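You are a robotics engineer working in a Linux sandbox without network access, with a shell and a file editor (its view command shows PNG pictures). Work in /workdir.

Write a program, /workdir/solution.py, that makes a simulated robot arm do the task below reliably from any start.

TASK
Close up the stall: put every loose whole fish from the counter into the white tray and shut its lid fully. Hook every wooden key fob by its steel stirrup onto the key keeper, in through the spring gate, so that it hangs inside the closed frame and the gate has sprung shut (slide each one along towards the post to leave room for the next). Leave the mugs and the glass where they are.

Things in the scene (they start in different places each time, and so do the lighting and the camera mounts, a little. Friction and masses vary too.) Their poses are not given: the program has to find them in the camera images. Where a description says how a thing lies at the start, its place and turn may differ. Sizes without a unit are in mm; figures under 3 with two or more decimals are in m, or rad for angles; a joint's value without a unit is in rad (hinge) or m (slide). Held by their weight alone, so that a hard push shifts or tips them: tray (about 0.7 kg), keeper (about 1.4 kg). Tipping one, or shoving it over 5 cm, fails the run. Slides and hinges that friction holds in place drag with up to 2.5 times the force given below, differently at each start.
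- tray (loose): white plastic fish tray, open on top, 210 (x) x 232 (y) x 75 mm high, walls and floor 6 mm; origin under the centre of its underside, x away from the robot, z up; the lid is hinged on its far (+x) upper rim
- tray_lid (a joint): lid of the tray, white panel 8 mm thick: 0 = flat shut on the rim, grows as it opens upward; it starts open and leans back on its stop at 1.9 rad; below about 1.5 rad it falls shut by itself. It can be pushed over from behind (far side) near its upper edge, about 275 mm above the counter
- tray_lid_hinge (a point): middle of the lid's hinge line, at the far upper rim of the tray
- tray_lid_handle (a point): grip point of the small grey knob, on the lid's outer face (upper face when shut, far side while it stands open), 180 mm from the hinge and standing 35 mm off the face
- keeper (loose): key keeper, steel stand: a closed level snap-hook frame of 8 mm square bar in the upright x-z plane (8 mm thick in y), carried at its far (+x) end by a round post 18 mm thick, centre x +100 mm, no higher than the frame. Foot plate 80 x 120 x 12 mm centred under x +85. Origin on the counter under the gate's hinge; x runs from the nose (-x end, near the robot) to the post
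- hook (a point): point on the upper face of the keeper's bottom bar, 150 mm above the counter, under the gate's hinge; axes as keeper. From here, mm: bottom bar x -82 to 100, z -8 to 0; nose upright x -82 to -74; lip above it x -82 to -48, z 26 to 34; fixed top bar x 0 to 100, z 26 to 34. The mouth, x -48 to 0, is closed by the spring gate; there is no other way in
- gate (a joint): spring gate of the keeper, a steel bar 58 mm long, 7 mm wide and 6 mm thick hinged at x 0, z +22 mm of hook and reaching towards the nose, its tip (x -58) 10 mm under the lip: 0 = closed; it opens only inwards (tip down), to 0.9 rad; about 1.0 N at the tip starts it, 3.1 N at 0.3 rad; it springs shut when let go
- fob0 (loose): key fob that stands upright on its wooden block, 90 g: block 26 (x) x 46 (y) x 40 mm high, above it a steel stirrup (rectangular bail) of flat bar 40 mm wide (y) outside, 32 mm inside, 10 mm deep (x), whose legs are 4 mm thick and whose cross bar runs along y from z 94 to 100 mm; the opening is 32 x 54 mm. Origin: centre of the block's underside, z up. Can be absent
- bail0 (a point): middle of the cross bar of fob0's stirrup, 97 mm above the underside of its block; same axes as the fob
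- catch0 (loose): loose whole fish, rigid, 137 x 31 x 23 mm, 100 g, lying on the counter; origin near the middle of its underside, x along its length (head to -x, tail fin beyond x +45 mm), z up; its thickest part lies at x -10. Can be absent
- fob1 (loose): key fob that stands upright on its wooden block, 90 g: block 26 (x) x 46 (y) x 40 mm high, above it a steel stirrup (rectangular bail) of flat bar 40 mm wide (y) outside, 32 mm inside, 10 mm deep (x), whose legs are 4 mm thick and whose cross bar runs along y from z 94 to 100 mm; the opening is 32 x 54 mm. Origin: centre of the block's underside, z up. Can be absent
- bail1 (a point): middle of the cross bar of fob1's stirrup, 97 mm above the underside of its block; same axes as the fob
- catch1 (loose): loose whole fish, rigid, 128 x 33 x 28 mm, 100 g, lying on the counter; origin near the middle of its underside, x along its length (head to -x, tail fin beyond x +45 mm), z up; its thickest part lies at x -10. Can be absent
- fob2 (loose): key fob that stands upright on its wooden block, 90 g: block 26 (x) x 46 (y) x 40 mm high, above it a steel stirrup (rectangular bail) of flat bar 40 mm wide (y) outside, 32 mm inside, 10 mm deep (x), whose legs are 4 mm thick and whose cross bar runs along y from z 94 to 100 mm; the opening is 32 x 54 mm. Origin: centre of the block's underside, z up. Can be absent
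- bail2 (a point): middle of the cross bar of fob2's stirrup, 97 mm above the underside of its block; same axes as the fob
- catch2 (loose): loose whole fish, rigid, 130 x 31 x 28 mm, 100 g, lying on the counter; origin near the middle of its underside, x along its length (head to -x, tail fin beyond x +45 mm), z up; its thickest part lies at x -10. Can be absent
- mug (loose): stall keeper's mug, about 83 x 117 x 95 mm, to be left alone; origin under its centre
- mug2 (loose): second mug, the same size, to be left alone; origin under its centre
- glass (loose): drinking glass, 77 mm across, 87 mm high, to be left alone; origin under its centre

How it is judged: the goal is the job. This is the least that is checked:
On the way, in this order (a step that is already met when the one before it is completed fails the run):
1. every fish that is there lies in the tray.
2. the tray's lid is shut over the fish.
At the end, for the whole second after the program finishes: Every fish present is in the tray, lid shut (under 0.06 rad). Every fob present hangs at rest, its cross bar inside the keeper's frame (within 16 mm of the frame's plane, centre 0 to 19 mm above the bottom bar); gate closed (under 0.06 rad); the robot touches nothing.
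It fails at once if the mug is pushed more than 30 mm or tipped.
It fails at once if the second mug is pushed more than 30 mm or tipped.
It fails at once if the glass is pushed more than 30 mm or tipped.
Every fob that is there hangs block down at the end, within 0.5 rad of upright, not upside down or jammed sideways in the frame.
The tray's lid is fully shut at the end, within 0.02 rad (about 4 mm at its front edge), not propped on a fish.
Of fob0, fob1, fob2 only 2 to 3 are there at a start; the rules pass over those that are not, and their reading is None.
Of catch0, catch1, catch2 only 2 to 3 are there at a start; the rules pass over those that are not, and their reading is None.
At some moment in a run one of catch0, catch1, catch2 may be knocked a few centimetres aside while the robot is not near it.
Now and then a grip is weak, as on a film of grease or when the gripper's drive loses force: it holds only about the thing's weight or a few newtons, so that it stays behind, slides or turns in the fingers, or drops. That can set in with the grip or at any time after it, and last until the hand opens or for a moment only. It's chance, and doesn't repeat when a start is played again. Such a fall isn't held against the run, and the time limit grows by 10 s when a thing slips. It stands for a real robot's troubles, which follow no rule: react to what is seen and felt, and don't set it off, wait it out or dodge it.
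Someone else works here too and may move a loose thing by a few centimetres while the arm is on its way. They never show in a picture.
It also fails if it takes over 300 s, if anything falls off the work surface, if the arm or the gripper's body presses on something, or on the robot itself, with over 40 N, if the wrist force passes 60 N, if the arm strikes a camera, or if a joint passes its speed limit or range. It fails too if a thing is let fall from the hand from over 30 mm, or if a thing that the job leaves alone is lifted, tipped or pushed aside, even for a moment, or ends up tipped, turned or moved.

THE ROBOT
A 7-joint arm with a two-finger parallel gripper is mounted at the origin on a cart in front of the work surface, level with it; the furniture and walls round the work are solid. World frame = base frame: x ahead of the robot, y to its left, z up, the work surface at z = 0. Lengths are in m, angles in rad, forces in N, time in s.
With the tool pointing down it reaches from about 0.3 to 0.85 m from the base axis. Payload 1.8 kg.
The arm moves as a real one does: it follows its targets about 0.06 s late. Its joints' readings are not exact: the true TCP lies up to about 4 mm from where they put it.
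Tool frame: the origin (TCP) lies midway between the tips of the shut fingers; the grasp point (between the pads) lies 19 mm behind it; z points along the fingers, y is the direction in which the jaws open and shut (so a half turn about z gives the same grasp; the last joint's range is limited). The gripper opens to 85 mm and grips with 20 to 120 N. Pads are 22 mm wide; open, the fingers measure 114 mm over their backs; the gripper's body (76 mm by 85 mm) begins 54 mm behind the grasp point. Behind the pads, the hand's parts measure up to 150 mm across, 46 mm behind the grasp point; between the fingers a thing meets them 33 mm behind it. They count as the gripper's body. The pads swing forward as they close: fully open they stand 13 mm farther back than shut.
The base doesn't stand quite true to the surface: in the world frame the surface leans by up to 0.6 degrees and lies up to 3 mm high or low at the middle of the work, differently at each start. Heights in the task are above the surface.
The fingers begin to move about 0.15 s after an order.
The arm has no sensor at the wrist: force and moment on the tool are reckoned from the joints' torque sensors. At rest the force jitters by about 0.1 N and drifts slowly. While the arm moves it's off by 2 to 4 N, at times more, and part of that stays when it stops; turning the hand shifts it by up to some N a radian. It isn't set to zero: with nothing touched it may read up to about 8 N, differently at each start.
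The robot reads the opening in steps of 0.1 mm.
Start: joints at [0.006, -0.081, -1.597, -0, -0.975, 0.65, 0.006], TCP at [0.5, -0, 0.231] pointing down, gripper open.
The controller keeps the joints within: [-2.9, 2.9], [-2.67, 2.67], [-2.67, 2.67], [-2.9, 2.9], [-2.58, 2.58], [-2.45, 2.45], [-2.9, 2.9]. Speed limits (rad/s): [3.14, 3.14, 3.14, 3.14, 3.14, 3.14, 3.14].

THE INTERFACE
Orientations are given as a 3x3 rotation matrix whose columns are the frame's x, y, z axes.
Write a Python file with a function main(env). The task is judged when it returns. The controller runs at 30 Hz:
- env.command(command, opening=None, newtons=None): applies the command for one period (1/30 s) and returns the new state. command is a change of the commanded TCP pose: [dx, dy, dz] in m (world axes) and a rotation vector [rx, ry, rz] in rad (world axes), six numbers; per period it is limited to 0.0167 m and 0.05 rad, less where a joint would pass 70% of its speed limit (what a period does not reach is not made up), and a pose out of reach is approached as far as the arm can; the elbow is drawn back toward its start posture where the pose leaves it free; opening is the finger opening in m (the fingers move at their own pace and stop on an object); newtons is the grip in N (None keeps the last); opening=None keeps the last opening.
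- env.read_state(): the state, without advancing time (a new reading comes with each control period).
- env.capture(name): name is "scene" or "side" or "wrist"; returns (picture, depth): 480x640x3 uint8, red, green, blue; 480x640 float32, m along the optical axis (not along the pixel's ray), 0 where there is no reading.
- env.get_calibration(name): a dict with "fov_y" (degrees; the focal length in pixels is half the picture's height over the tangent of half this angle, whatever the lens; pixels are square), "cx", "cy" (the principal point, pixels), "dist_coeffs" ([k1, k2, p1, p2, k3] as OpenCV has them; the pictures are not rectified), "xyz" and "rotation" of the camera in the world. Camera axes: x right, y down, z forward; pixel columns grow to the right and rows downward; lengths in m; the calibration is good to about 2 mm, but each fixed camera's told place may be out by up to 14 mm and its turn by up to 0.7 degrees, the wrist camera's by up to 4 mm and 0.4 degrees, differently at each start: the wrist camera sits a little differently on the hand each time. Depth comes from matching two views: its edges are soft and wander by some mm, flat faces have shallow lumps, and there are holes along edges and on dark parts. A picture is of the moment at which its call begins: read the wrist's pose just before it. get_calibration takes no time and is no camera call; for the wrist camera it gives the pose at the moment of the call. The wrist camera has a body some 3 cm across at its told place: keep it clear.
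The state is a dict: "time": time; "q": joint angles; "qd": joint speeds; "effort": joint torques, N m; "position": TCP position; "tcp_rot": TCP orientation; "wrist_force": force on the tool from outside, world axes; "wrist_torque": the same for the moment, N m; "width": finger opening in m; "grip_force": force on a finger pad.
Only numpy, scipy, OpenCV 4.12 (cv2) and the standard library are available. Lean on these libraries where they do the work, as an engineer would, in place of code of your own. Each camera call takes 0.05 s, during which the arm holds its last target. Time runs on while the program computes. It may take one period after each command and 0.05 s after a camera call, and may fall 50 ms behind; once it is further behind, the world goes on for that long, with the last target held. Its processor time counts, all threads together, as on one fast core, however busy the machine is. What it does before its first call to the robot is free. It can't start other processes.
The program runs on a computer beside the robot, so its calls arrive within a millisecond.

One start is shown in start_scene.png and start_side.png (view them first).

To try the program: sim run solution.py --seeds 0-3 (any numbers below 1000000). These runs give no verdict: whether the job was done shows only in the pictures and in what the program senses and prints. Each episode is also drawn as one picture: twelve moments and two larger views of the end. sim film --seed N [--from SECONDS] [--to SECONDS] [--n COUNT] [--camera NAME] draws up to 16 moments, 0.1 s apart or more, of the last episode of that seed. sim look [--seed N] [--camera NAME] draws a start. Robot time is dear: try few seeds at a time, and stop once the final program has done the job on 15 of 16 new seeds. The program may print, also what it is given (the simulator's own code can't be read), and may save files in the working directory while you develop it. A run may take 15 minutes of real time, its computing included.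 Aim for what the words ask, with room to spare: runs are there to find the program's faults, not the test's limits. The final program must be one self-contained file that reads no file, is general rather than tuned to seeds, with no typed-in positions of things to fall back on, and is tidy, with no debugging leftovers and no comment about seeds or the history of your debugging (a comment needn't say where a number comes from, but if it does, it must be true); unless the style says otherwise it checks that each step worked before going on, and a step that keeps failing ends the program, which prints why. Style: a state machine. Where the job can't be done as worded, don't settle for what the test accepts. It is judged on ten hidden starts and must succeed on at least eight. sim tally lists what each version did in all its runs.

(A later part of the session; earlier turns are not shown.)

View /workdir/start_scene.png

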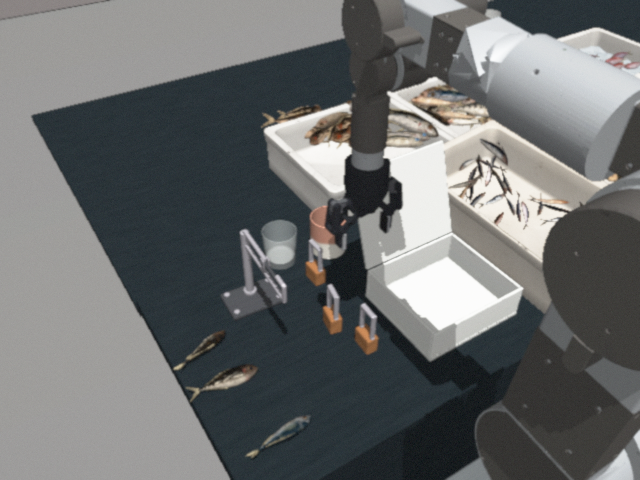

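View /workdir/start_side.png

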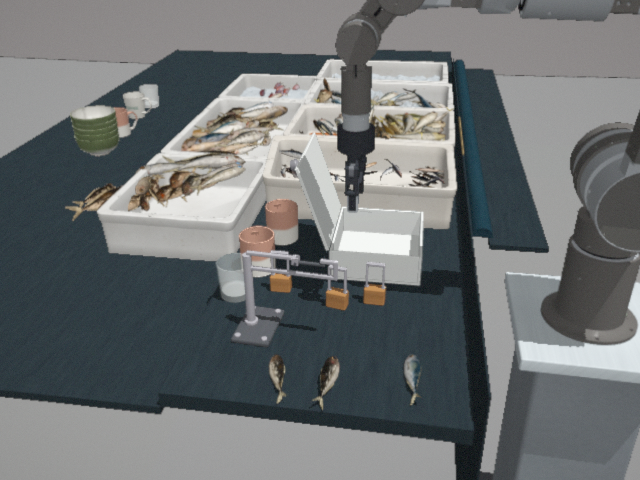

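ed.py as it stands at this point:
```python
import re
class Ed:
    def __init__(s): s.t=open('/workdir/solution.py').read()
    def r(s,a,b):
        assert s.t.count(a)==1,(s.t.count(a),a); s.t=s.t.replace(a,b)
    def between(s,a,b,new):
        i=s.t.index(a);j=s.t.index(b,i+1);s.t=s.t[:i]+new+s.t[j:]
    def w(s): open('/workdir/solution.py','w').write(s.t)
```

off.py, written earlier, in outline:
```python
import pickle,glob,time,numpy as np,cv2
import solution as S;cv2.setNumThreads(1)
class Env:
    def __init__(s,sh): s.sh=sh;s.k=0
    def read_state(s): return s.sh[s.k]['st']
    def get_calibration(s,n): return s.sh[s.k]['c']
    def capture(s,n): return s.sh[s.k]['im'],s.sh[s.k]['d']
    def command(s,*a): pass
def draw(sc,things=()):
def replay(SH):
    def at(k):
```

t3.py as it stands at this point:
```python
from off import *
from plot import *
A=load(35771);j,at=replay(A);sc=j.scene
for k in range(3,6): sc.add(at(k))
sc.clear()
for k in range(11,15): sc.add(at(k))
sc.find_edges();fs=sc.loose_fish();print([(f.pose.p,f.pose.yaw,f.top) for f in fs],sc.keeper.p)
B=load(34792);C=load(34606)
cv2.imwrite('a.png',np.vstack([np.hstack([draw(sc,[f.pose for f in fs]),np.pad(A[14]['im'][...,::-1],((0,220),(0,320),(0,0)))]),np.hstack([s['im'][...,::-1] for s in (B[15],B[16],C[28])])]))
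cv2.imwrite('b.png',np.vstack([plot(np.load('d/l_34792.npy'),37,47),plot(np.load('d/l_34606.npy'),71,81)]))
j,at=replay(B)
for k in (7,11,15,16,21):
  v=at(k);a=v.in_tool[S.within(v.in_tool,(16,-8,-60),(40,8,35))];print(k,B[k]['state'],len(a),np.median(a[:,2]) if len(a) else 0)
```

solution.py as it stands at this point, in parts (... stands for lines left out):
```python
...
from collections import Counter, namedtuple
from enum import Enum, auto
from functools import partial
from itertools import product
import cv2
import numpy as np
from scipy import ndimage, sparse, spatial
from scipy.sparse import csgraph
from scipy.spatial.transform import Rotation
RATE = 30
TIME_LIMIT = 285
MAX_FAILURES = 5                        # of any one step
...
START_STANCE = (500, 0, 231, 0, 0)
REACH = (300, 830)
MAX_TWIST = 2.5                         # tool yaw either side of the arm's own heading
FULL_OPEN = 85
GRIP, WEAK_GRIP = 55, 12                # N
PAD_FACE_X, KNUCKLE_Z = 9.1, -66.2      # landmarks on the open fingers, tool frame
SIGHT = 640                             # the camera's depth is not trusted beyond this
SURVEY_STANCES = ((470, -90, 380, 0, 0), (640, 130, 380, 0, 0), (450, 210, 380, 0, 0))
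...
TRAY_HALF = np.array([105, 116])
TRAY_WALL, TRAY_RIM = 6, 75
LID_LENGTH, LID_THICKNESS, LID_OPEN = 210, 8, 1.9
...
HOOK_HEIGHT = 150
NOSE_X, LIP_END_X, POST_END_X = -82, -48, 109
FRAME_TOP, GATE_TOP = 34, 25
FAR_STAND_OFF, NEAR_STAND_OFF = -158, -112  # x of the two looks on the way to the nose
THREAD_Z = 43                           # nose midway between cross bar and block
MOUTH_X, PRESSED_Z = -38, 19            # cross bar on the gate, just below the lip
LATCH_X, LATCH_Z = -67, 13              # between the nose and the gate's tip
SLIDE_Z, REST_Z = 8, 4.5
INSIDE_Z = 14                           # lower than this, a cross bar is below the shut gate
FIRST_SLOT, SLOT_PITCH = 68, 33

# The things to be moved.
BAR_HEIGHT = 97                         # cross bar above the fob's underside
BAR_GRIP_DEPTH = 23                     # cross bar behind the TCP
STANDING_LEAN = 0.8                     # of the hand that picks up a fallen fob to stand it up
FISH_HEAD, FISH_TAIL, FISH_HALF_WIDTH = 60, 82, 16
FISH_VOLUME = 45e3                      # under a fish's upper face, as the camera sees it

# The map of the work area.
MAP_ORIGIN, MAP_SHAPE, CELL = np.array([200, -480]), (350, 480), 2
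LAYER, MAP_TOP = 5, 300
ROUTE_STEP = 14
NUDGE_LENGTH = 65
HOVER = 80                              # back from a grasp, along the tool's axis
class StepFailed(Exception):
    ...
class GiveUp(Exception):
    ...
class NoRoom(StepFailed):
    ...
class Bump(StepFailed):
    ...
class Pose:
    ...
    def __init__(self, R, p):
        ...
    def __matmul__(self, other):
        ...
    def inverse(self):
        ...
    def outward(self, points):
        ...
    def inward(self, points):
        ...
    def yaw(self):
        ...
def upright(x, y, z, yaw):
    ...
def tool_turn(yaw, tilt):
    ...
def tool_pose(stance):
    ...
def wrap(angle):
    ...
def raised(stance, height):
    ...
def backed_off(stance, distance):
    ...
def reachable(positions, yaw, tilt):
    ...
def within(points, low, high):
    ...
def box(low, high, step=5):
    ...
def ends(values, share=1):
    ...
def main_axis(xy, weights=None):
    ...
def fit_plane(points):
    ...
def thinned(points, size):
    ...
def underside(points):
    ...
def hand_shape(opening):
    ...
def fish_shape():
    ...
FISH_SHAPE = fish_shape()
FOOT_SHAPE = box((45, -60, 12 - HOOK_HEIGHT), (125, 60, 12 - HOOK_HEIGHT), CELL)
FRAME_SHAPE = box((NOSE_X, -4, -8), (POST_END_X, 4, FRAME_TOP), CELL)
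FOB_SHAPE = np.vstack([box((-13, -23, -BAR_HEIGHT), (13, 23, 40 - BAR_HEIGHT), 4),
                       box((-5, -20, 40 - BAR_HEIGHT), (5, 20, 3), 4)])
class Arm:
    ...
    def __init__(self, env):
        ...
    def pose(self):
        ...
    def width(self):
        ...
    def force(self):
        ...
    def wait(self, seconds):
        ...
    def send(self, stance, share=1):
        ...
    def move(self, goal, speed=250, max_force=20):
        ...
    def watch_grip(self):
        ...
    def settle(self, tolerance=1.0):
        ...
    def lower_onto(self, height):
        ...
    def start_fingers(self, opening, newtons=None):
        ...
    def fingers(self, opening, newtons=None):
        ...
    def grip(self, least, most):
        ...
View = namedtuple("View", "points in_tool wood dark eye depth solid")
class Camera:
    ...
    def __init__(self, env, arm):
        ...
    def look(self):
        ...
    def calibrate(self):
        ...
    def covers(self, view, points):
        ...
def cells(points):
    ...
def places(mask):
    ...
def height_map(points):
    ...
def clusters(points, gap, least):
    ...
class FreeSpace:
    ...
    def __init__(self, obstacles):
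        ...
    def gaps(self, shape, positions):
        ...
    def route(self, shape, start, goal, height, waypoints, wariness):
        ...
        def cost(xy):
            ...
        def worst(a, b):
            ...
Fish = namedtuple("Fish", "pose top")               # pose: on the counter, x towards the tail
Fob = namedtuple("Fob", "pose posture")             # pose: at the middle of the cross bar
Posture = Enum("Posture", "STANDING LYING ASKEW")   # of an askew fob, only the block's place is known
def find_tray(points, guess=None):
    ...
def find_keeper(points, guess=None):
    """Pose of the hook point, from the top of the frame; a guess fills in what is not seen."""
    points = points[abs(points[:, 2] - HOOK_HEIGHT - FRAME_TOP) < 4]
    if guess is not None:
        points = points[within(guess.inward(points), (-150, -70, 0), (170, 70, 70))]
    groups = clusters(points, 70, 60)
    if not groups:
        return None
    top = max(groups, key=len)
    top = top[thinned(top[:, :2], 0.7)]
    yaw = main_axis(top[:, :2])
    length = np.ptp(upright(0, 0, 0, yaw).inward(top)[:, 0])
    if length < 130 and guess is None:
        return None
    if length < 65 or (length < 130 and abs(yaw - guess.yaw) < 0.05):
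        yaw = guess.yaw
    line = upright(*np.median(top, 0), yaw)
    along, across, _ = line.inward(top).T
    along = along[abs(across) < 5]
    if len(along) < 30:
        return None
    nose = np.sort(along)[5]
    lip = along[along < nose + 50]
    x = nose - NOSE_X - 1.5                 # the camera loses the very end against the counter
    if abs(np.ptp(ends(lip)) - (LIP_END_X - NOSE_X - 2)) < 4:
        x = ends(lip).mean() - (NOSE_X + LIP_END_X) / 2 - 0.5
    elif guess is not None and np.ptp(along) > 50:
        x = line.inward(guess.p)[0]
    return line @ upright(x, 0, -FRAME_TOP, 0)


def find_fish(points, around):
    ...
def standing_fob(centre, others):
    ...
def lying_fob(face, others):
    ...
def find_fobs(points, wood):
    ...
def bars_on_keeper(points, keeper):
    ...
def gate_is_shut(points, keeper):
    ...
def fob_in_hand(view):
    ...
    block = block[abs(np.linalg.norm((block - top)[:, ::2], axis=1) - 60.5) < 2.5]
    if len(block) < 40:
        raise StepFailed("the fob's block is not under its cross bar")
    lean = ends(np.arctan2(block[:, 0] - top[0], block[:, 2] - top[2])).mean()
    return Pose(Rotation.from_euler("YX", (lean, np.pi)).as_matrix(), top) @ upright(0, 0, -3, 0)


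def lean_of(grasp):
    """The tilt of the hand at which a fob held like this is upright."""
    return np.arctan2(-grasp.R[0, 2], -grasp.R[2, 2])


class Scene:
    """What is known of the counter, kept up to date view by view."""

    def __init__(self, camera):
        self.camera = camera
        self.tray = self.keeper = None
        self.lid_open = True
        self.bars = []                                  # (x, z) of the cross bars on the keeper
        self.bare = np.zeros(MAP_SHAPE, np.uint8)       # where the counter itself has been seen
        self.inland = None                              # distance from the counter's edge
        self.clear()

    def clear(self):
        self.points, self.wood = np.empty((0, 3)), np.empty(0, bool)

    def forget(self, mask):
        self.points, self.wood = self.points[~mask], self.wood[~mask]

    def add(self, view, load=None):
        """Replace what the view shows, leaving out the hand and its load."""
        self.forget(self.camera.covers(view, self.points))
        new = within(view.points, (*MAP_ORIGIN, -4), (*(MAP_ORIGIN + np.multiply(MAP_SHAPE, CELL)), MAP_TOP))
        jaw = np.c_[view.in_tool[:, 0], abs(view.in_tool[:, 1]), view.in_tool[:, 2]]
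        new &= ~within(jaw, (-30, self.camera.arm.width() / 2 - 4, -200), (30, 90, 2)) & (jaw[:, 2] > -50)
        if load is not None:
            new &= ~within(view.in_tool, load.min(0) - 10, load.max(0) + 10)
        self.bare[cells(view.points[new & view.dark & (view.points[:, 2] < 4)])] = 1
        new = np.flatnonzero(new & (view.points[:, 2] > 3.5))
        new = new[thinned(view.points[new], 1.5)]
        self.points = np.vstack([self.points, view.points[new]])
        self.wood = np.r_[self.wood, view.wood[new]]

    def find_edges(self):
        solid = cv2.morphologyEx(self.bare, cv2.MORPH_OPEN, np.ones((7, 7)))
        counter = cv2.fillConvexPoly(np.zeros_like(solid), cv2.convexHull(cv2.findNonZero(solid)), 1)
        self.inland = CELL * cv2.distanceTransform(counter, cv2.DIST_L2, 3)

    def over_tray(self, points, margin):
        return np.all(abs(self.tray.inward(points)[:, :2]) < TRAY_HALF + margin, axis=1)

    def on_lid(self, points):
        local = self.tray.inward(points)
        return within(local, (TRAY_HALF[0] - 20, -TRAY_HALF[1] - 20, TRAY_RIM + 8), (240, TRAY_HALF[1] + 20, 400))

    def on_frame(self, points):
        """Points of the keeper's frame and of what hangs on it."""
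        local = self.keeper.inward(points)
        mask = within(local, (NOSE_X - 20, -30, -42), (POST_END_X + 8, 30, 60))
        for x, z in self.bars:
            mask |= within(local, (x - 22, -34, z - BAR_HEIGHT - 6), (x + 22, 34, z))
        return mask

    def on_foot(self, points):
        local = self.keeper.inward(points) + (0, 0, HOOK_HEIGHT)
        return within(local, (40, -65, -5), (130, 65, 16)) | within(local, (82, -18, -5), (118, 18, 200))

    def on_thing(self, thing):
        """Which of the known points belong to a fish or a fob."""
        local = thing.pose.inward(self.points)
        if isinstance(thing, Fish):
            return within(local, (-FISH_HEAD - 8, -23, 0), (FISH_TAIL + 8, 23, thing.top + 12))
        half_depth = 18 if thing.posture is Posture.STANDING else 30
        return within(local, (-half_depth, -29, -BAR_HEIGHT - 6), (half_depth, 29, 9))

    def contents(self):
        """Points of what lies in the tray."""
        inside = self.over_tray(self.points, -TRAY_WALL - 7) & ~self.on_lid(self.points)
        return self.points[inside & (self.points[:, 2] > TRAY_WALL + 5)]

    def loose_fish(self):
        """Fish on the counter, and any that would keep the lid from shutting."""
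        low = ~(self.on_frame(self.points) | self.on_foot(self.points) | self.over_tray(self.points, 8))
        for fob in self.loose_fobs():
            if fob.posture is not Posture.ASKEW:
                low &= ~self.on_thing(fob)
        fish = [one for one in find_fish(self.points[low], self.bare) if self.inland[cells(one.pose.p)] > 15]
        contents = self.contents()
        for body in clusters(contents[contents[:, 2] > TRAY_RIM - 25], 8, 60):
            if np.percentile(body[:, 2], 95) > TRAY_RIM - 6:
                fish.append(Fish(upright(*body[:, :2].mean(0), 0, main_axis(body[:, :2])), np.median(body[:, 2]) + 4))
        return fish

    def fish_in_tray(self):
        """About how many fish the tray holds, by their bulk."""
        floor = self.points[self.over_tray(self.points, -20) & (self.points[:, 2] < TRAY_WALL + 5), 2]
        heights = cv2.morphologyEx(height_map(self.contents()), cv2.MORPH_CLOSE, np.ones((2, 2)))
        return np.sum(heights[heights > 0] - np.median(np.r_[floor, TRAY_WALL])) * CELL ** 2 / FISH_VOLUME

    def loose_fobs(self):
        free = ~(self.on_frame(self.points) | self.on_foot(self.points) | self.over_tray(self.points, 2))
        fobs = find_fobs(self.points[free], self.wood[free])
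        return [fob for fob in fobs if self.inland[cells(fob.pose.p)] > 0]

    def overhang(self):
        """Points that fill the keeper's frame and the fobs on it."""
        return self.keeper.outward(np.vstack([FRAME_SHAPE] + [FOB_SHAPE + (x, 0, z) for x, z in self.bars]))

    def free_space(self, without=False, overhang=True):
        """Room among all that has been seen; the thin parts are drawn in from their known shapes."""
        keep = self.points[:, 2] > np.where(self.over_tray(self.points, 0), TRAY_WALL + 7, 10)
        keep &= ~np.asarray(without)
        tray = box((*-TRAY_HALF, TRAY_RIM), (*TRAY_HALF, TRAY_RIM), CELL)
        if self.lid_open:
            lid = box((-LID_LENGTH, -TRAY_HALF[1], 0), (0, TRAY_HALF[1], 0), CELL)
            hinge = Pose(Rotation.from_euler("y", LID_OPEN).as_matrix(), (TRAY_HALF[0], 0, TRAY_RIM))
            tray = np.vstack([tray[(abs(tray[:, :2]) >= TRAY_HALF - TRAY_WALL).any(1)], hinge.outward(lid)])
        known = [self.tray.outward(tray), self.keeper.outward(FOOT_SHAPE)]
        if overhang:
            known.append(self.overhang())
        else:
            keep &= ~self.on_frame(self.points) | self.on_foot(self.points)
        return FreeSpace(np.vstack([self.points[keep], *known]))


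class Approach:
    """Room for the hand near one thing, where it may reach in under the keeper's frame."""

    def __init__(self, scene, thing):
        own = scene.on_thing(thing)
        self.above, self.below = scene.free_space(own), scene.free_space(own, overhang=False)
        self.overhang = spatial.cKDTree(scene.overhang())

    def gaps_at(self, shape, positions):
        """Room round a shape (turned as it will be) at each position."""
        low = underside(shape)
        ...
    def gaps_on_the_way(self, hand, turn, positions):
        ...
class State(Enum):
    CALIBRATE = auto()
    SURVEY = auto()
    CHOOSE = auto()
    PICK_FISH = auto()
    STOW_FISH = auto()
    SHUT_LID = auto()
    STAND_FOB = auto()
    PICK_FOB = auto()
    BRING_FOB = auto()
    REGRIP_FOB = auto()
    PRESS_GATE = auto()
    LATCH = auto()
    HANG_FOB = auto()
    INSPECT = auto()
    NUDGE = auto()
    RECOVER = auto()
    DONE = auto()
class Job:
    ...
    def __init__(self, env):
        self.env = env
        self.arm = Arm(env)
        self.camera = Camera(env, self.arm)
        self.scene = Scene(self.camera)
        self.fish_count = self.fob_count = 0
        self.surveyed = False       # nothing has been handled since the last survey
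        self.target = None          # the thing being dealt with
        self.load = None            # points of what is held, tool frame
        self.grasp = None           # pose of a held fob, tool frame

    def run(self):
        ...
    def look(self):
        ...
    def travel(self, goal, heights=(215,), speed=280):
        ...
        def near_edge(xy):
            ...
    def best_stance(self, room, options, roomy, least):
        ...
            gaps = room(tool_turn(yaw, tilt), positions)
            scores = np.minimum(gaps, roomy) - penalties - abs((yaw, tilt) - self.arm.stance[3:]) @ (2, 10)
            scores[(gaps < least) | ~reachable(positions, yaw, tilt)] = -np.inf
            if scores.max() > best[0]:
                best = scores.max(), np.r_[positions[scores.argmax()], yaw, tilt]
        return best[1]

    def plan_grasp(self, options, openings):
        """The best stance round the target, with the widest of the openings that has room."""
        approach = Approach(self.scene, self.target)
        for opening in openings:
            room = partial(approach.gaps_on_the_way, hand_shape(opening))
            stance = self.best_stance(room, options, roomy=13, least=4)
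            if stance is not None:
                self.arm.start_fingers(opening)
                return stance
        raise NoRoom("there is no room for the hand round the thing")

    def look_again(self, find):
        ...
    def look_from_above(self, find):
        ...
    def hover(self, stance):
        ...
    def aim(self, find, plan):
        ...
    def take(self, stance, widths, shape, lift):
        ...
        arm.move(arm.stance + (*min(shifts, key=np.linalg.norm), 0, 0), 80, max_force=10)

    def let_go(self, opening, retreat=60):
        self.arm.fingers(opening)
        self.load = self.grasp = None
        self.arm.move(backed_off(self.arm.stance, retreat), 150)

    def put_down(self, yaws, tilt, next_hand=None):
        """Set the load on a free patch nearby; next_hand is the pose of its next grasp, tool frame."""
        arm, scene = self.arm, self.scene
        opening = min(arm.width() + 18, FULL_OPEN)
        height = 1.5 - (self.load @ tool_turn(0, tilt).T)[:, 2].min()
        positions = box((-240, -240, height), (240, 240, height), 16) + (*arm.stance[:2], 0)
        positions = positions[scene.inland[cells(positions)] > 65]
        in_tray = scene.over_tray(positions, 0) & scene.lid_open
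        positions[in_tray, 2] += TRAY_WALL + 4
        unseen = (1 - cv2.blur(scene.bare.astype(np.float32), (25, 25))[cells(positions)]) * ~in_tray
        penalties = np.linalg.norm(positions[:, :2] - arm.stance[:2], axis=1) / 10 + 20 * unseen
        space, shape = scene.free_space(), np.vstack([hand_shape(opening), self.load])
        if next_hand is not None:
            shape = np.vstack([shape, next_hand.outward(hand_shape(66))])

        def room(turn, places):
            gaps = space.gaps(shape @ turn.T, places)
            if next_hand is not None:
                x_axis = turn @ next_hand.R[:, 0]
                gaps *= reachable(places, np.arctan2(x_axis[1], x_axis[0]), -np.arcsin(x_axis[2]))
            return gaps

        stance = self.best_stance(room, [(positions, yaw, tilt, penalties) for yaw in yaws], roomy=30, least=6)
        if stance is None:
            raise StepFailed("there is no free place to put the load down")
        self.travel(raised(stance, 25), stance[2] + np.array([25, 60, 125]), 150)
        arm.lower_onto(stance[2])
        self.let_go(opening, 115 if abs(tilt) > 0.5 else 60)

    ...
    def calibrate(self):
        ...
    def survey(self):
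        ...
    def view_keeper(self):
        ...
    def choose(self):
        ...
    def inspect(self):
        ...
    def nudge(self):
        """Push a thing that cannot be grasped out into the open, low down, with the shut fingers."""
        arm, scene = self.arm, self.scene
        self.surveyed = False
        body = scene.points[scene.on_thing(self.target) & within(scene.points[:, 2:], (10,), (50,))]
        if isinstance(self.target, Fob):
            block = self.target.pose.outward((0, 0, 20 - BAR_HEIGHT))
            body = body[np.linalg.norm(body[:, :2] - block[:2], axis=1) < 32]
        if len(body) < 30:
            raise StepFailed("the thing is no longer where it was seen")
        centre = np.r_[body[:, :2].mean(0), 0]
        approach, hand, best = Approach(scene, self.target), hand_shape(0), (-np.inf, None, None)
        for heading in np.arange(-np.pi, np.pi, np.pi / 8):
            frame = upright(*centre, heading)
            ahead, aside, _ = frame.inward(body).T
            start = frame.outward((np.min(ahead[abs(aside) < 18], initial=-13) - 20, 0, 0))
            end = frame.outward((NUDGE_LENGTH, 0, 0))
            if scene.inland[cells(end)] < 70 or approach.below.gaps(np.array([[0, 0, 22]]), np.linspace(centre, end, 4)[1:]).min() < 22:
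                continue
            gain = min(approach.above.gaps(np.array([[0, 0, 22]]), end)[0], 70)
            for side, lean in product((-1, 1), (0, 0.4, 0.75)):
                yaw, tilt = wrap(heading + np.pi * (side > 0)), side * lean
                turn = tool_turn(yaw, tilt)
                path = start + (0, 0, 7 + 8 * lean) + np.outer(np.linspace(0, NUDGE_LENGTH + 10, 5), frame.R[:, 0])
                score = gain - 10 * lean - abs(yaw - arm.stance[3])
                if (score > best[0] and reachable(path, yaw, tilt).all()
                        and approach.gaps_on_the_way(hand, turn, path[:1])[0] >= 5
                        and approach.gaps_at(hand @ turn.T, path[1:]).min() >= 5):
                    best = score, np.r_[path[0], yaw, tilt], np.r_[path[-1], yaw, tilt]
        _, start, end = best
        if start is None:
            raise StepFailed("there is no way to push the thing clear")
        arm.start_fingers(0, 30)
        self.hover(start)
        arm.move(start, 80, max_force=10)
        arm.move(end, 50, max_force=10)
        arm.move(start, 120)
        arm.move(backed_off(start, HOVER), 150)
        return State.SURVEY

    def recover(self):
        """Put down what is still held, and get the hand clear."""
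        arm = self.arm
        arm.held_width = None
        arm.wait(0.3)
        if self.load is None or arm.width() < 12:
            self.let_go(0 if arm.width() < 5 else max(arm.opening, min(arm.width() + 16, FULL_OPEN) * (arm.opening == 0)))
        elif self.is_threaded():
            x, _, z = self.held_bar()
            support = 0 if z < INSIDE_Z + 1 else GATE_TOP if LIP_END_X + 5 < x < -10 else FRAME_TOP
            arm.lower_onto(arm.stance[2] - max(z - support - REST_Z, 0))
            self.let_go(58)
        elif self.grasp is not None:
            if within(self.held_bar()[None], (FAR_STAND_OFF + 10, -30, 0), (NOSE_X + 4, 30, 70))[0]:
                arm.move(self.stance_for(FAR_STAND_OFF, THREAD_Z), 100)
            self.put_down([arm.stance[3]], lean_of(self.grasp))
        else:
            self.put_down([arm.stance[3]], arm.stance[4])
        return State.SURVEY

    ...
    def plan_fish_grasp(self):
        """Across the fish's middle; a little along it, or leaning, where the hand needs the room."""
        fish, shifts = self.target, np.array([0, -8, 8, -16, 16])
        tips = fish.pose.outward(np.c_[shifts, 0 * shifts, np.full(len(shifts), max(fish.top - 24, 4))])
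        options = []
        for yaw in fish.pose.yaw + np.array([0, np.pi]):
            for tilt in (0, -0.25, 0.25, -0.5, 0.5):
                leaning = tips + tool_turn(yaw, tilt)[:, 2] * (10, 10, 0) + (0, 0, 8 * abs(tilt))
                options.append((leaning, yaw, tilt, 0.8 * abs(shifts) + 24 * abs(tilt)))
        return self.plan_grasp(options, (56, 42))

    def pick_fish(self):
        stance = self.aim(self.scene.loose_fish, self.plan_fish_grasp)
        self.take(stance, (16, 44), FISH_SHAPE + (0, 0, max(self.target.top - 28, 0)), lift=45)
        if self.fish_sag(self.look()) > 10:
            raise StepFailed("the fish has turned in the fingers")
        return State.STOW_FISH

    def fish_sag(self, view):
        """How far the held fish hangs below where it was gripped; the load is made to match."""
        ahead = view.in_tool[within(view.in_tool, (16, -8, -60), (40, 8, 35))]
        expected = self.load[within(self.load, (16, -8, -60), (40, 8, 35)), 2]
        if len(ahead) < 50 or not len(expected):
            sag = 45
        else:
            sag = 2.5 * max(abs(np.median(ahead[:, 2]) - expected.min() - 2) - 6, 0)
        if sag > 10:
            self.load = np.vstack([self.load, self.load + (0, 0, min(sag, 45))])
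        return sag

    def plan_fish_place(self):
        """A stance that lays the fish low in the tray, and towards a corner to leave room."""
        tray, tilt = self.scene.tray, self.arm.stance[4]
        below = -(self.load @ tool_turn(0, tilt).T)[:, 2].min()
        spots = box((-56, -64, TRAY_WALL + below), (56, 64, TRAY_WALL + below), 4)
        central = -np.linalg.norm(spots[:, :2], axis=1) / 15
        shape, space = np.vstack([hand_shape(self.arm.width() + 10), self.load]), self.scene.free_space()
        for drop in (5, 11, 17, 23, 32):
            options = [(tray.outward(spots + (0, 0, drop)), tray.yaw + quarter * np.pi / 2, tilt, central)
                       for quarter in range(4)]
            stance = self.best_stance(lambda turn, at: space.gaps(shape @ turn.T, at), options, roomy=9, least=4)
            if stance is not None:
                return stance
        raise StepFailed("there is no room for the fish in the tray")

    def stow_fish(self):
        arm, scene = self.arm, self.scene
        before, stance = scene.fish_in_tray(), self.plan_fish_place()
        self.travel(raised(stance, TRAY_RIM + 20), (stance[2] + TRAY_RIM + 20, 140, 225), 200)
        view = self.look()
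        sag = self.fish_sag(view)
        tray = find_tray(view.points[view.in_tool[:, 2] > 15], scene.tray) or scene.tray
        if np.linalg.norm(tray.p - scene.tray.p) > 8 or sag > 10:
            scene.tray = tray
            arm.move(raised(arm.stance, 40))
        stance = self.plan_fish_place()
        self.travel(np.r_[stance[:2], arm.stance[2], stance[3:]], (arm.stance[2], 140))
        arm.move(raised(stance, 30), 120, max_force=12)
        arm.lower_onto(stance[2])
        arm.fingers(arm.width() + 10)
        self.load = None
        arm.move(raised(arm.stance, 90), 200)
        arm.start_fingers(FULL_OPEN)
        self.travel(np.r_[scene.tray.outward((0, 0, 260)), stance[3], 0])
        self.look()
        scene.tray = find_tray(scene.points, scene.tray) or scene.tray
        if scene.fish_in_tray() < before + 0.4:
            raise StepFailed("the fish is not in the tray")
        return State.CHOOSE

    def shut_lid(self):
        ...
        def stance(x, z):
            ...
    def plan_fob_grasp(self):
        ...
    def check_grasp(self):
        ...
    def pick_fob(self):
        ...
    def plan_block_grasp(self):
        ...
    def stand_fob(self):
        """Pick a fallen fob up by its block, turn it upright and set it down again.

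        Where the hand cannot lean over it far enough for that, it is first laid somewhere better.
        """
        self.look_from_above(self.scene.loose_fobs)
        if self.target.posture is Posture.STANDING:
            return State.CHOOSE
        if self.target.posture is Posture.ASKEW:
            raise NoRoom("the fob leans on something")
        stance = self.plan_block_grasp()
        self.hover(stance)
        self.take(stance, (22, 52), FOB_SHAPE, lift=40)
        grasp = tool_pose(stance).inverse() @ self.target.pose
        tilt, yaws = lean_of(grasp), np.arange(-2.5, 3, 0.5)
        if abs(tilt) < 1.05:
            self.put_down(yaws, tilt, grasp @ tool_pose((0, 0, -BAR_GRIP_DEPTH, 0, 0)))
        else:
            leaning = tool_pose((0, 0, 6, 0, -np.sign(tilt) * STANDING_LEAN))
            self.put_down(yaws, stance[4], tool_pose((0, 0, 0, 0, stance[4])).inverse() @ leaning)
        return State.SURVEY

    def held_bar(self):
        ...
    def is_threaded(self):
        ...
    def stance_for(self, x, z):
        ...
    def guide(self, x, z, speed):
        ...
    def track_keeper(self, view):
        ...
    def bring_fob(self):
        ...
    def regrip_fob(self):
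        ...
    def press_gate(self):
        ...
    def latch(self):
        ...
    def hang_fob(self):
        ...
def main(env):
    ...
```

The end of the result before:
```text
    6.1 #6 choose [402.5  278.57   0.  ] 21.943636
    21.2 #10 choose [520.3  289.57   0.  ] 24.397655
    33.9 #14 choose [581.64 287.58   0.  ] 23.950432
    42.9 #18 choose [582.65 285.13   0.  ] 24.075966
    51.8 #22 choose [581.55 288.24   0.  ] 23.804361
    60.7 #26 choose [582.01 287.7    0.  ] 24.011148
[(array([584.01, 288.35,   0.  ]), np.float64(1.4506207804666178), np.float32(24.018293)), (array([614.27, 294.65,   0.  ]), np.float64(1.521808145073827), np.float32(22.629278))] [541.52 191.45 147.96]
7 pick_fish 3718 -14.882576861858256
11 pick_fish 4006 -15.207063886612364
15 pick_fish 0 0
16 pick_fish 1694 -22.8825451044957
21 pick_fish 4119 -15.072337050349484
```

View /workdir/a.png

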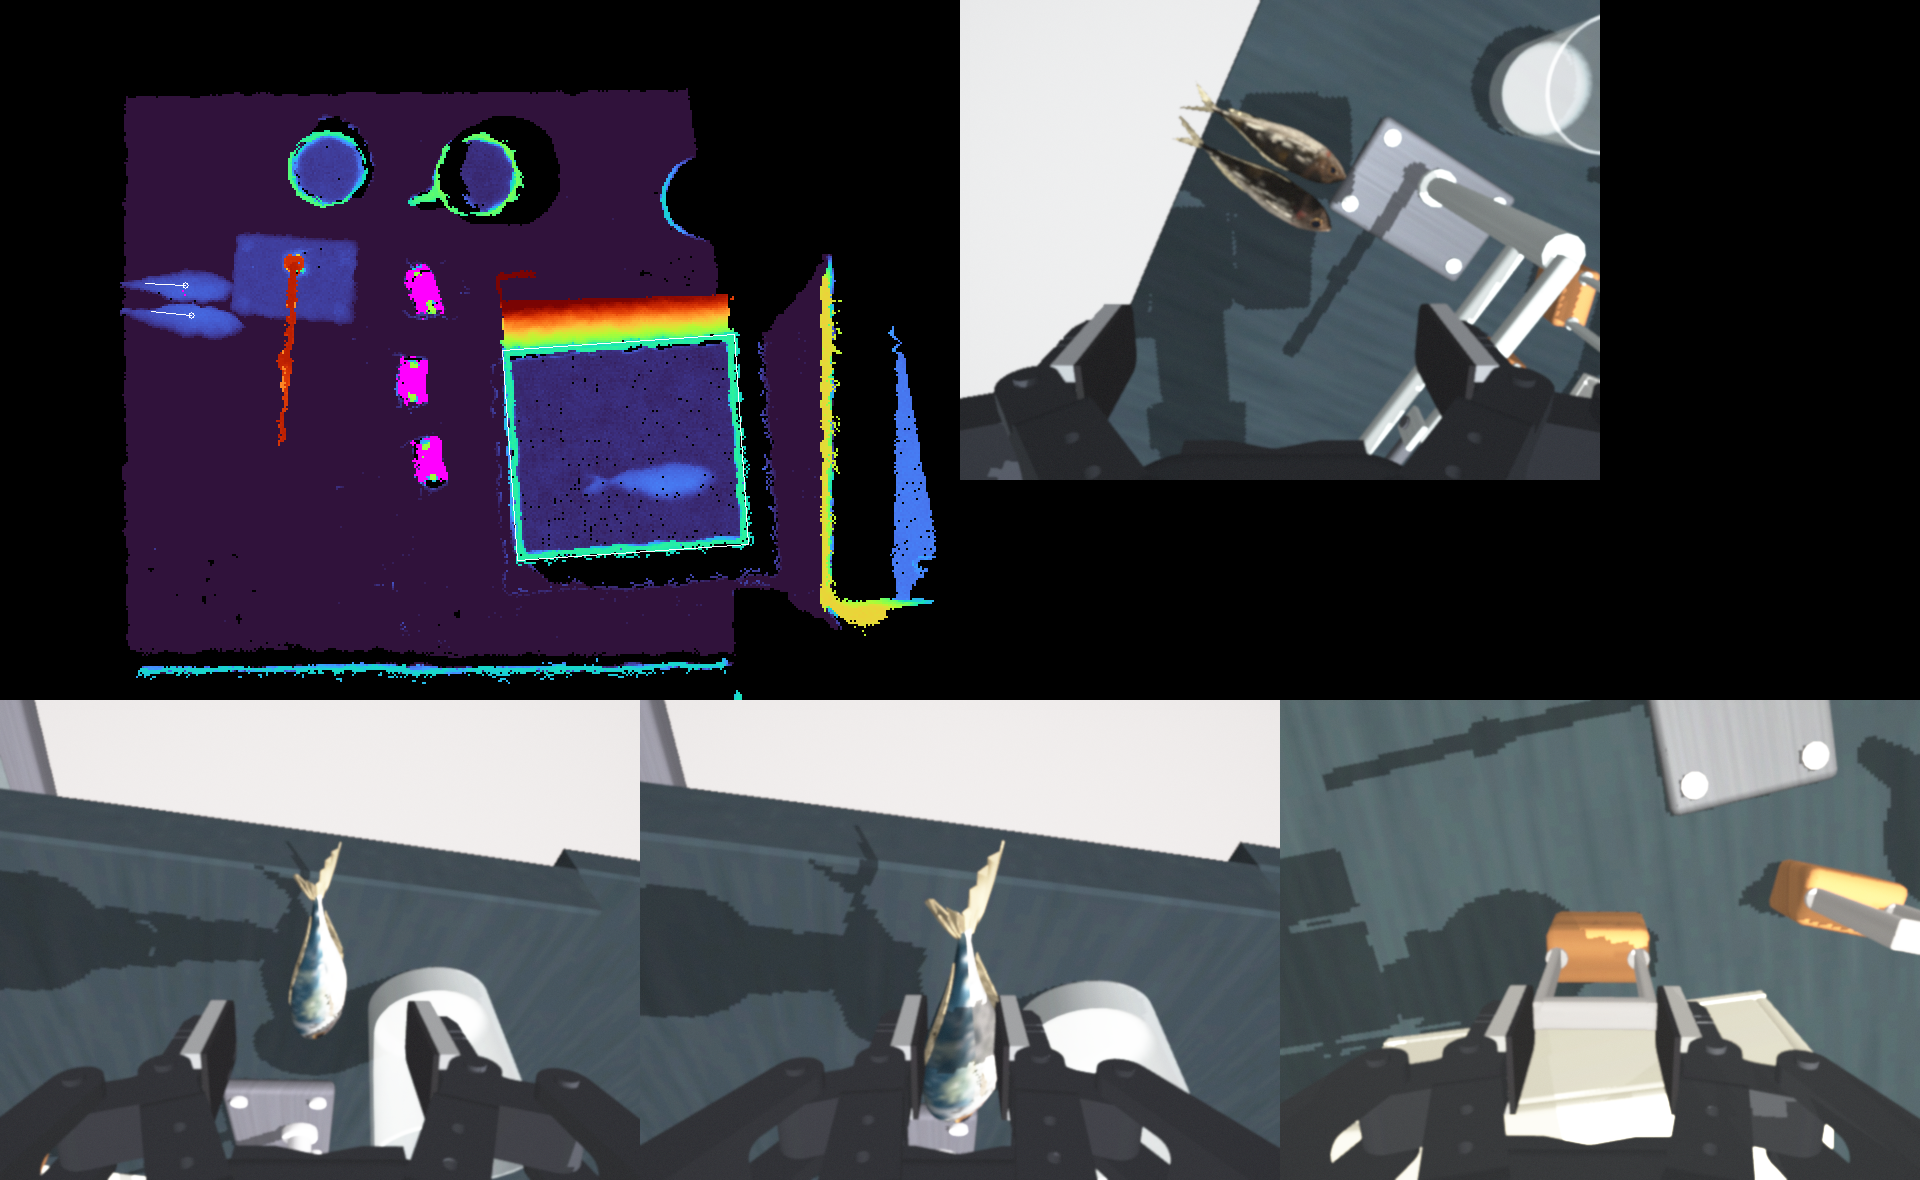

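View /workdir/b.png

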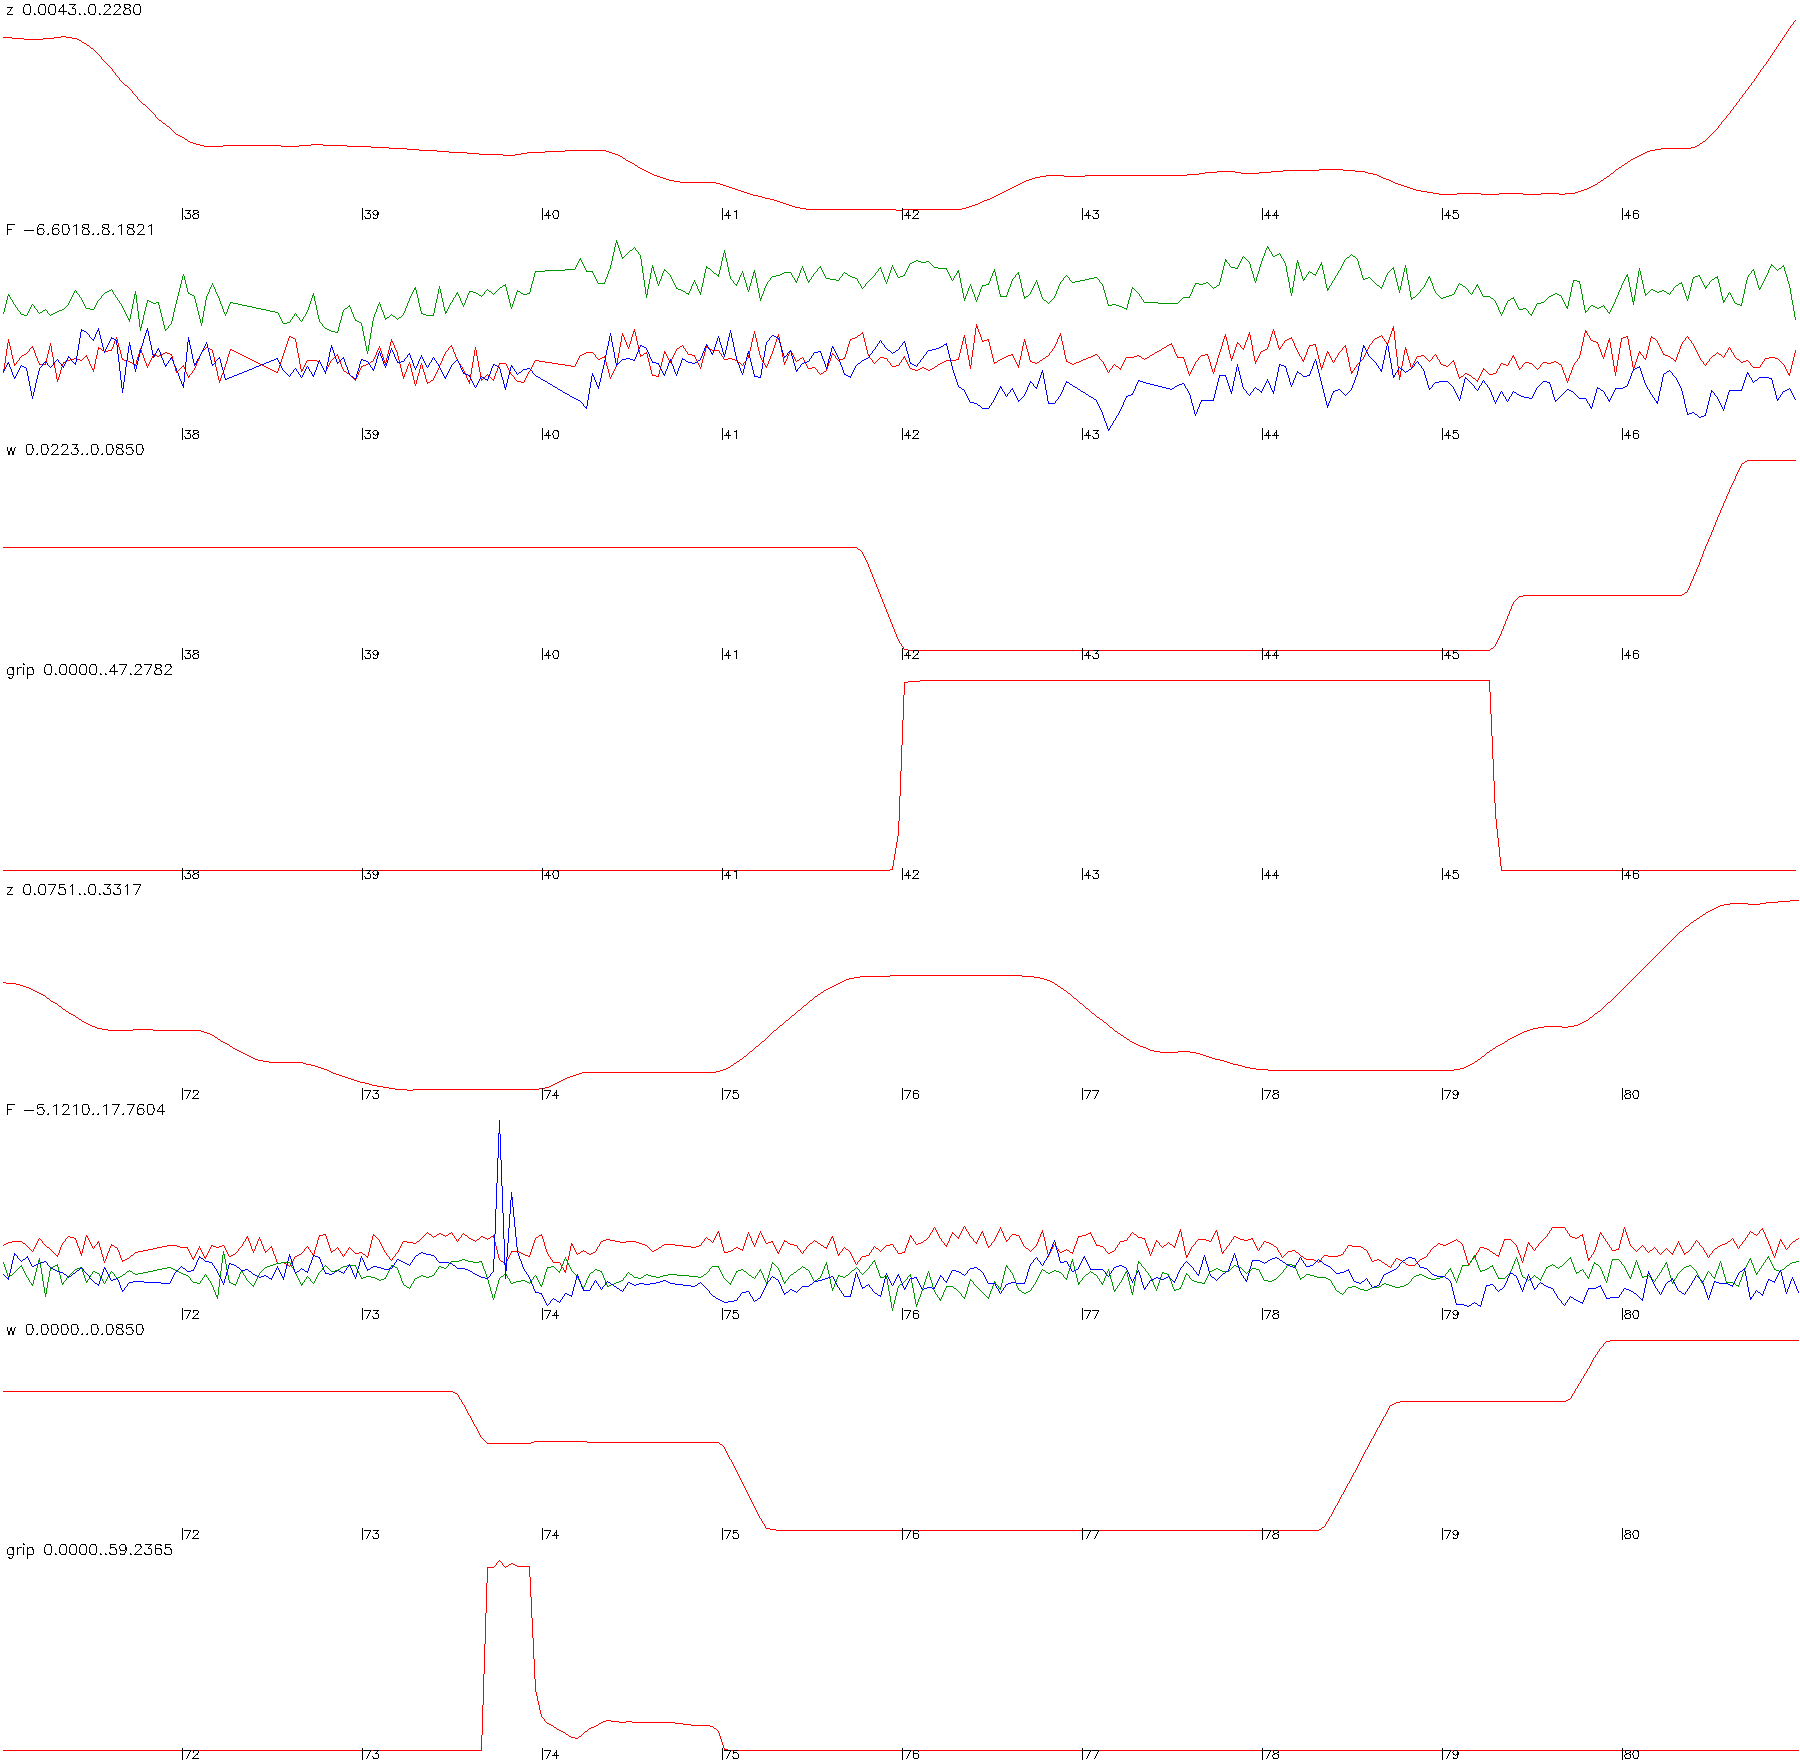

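```bash
cd /workdir; python3 - <<'E'
from ed import *
e=Ed()
e.r('''    def __init__(self, scene, thing):
        own = scene.on_thing(thing)
''','''    def __init__(self, scene, things):
        own = np.any([scene.on_thing(thing) for thing in things], axis=0)
''')
e.r('''"""Room for the hand near one thing, where it may reach in under the keeper's frame."""''','''"""Room for the hand near things it may touch, where it may reach in under the keeper's frame."""''')
e.r("def plan_grasp(self, options, openings):","def plan_grasp(self, options, openings, may_touch=()):")
e.r("Approach(self.scene, self.target)","Approach(self.scene, [self.target, *may_touch])")
e.r("Approach(scene, self.target)","Approach(scene, [self.target])")
e.r('''        known = [self.tray.outward(tray), self.keeper.outward(FOOT_SHAPE)]
''','''        # The thin rims of mugs and glasses show poorly, so whatever stands up gets a taller, wider outline.
        tall = self.points[keep & within(self.points[:, 2:], (48,), (CUP_HEIGHT,))]
        tall = tall[~(self.over_tray(tall, 12) | self.on_frame(tall))] * (1, 1, 0)
        outline = tall[thinned(tall, CELL), None] + box((-3, -3, CUP_HEIGHT), (3, 3, CUP_HEIGHT), 3)
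        known = [self.tray.outward(tray), self.keeper.outward(FOOT_SHAPE), outline.reshape(-1, 3)]
''')
e.r("FISH_VOLUME = 45e3 ","CUP_HEIGHT = 98\nFISH_VOLUME = 45e3 ")
e.r('''    elif guess is not None and np.ptp(along) > 50:''','''    elif np.ptp(along) > 130:
        x = np.sort(along)[-5] - POST_END_X + 1.5
    elif np.ptp(along) > 50:''')
e.r("    def put_down(self, yaws, tilt, next_hand=None):\n        \"\"\"Set the load on a free patch nearby; next_hand is the pose of its next grasp, tool frame.\"\"\"",
'''    def put_down(self, yaws, tilt, roomy, next_hand=None):
        """Set the load on a free patch nearby; next_hand is the pose of its next grasp, tool frame."""''')
e.r('''        opening = min(arm.width() + 18, FULL_OPEN)
''','''        scene.forget(within(arm.pose().inward(scene.points), self.load.min(0) - 6, self.load.max(0) + 6))
        opening = min(arm.width() + 18, FULL_OPEN)
''')
e.r("for yaw in yaws], roomy=30, least=6)","for yaw in yaws], roomy, least=5)")
e.r('''        self.travel(raised(stance, 25), stance[2] + np.array([25, 60, 125]), 150)
''','''        if not np.allclose(stance[[0, 1, 3, 4]], arm.stance[[0, 1, 3, 4]], atol=0.05):
            self.travel(raised(stance, 25), stance[2] + np.array([25, 60, 125]), 150)
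''')
e.r("self.put_down([arm.stance[3]], lean_of(self.grasp))","self.put_down([arm.stance[3]], lean_of(self.grasp), roomy=6)")
e.r("self.put_down([arm.stance[3]], arm.stance[4])","self.put_down([arm.stance[3]], arm.stance[4], roomy=6)")
e.r("self.put_down(yaws, tilt, grasp @","self.put_down(yaws, tilt, 30, grasp @")
e.r("self.put_down(yaws, stance[4], tool_pose(","self.put_down(yaws, stance[4], 30, tool_pose(")
e.between("        return self.plan_grasp(options, (56, 42))","    def plan_fish_place",'''        try:
            return self.plan_grasp(options, (56, 42))
        except NoRoom:
            return self.plan_tail_grasp()

    def plan_tail_grasp(self):
        """For a fish that lies against another: towards the tail, where a finger fits between them."""
        fish, heights, opening = self.target, height_map(self.scene.points), 44
        spots = box((TAIL_GRASP, -12, 4), (TAIL_GRASP + 16, 12, 4), 2)
        tips, fingertips = fish.pose.outward(spots), hand_shape(opening)
        fingertips = underside(fingertips[fingertips[:, 2] > -12] @ tool_turn(fish.pose.yaw, 0).T)
        penalties = 4 * np.maximum(heights[cells(tips[:, None] + fingertips)] - 6, 0).mean(1) + 0.15 * spots[:, 0]
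        best = np.argsort(penalties)[:6]
        options = [(tips[best] + (0, 0, 8 * abs(tilt)), yaw, tilt, penalties[best] + 24 * abs(tilt))
                   for yaw in fish.pose.yaw + np.array([0, np.pi]) for tilt in (0, -0.25, 0.25)]
        return self.plan_grasp(options, (opening,), may_touch=self.scene.loose_fish())

    def pick_fish(self):
        arm, scene = self.arm, self.scene
        stance = self.aim(scene.loose_fish, self.plan_fish_grasp)
        fish = self.target
        self.back_depth = back_depth(tool_pose(stance).inward(scene.points[scene.on_thing(fish)]))
        by_the_tail = fish.pose.inward(stance[:3])[0] > TAIL_GRASP - 1
        if by_the_tail:
            # Closing draws the fish in line with the jaws, away from its neighbour.
            aside = fish.pose.inward(stance[:3])[1]
            self.target = Fish(fish.pose @ upright(0, aside / 2, 0, 0), fish.top)
        self.take(stance, (6 if by_the_tail else 16, 44), FISH_SHAPE + (0, 0, max(fish.top - 28, 0)), lift=45)
        if by_the_tail:
            self.put_down([arm.stance[3]], arm.stance[4], roomy=30)
            return State.SURVEY
        if self.fish_has_turned(self.look()):
            raise StepFailed("the fish has turned in the fingers")
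        return State.STOW_FISH

    def fish_has_turned(self, view):
        """Whether the held fish no longer lies as it was gripped; if so, allow for it hanging lower."""
        sag = min(2.5 * abs(back_depth(view.in_tool) - self.back_depth), 45)
        if sag > 18:
            self.load = np.vstack([self.load, self.load + (0, 0, sag)])
        return sag > 18

''')
e.r("sag = self.fish_sag(view)","turned = self.fish_has_turned(view)")
e.r("> 8 or sag > 10:","> 8 or turned:")
e.r('''def lean_of(''','''def back_depth(in_tool):
    """Tool z of a gripped fish's back, just beside the pads on the camera's side."""
    back = in_tool[within(in_tool, (16, -6, -60), (32, 6, 35)), 2]
    return np.median(back) if len(back) > 10 else 100


def lean_of(''')
e.r("FISH_HEAD, FISH_TAIL, FISH_HALF_WIDTH = 60, 82, 16\n","FISH_HEAD, FISH_TAIL, FISH_HALF_WIDTH = 60, 82, 16\nTAIL_GRASP = 24                         # from a fish's middle to where it gets slim\n")
e.r("        self.grasp = None           # pose of a held fob, tool frame\n","        self.grasp = None           # pose of a held fob, tool frame\n        self.back_depth = None      # of a held fish, as it was gripped\n")
e.w()
E
cat > t3.py <<'E'
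from off import *
A=load(35771);j,at=replay(A);sc=j.scene
for k in range(3,6): sc.add(at(k))
sc.clear()
for k in range(11,15): sc.add(at(k))
sc.find_edges();fs=sc.loose_fish()
for j.target in fs: t=time.time();s=j.plan_fish_grasp();print(s,j.target.pose.inward(s[:3]),time.time()-t)
B=load(34792);j,at=replay(B);sc=j.scene
for k in range(3,6): sc.add(at(k))
at(6);sc.find_edges()
for k in (6,10,14,15,20):
  sc.add(at(k))
  if k==14: continue
  j.target=min(sc.loose_fish(),key=lambda f:np.linalg.norm(f.pose.p-j.arm.pose().outward((0,0,80))));j.arm.stance=np.r_[0,0,0,j.arm.pose().yaw,0];s=j.plan_fish_grasp()
  print(k,j.target.pose.p,s,S.back_depth(S.tool_pose(s).inward(sc.points[sc.on_thing(j.target)])),S.back_depth(at(k+1).in_tool))
  if k==15: cv2.imwrite('a.png',draw(sc))
for tag in (36222,37459,37342,34606):
  A=load(tag);j,at=replay(A);v=at(len(A)-1);k=j.scene.keeper;P=v.points[v.in_tool[:,2]>20];L=k.inward(P)
  print(k.inward(S.find_keeper(P,k).p),k.inward(S.find_keeper(P[L[:,0]>-60],k).p))
E
OPENBLAS_NUM_THREADS=1 python3 t3.py
```

View /workdir/a.png

```text
[600.48 324.64   4.     1.45   0.  ] [ 38. -12.   4.] 0.9135384559631348
[628.02 330.02   4.     1.52   0.  ] [ 36. -12.   4.] 0.680375337600708
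6 [412.6 278.7   0. ] [412.6  278.7    4.     1.47   0.  ] -14.671570580226145 -15.569855829523114
10 [510.8  285.21   0.  ] [510.8  285.21   4.     1.78   0.  ] -15.813704438524155 -16.115229270395417
15 [681.89 298.65   0.  ] [680.02 309.7    8.     1.74   0.5 ] -20.35983721545792 -23.254352767174662
20 [634.98 270.21   0.  ] [634.98 270.21   4.     1.56   0.  ] -14.008580227138552 -15.984075626955033
[0.48 0.29 0.07] [-9.37  0.56  0.07]
[ 0.25 -0.14 -0.1 ] [-9.8   0.04 -0.09]
[-0.33 -0.11  0.02] [-9.44 -0.15  0.01]
[0.26 0.2  0.11] [-9.53  0.    0.11]
```

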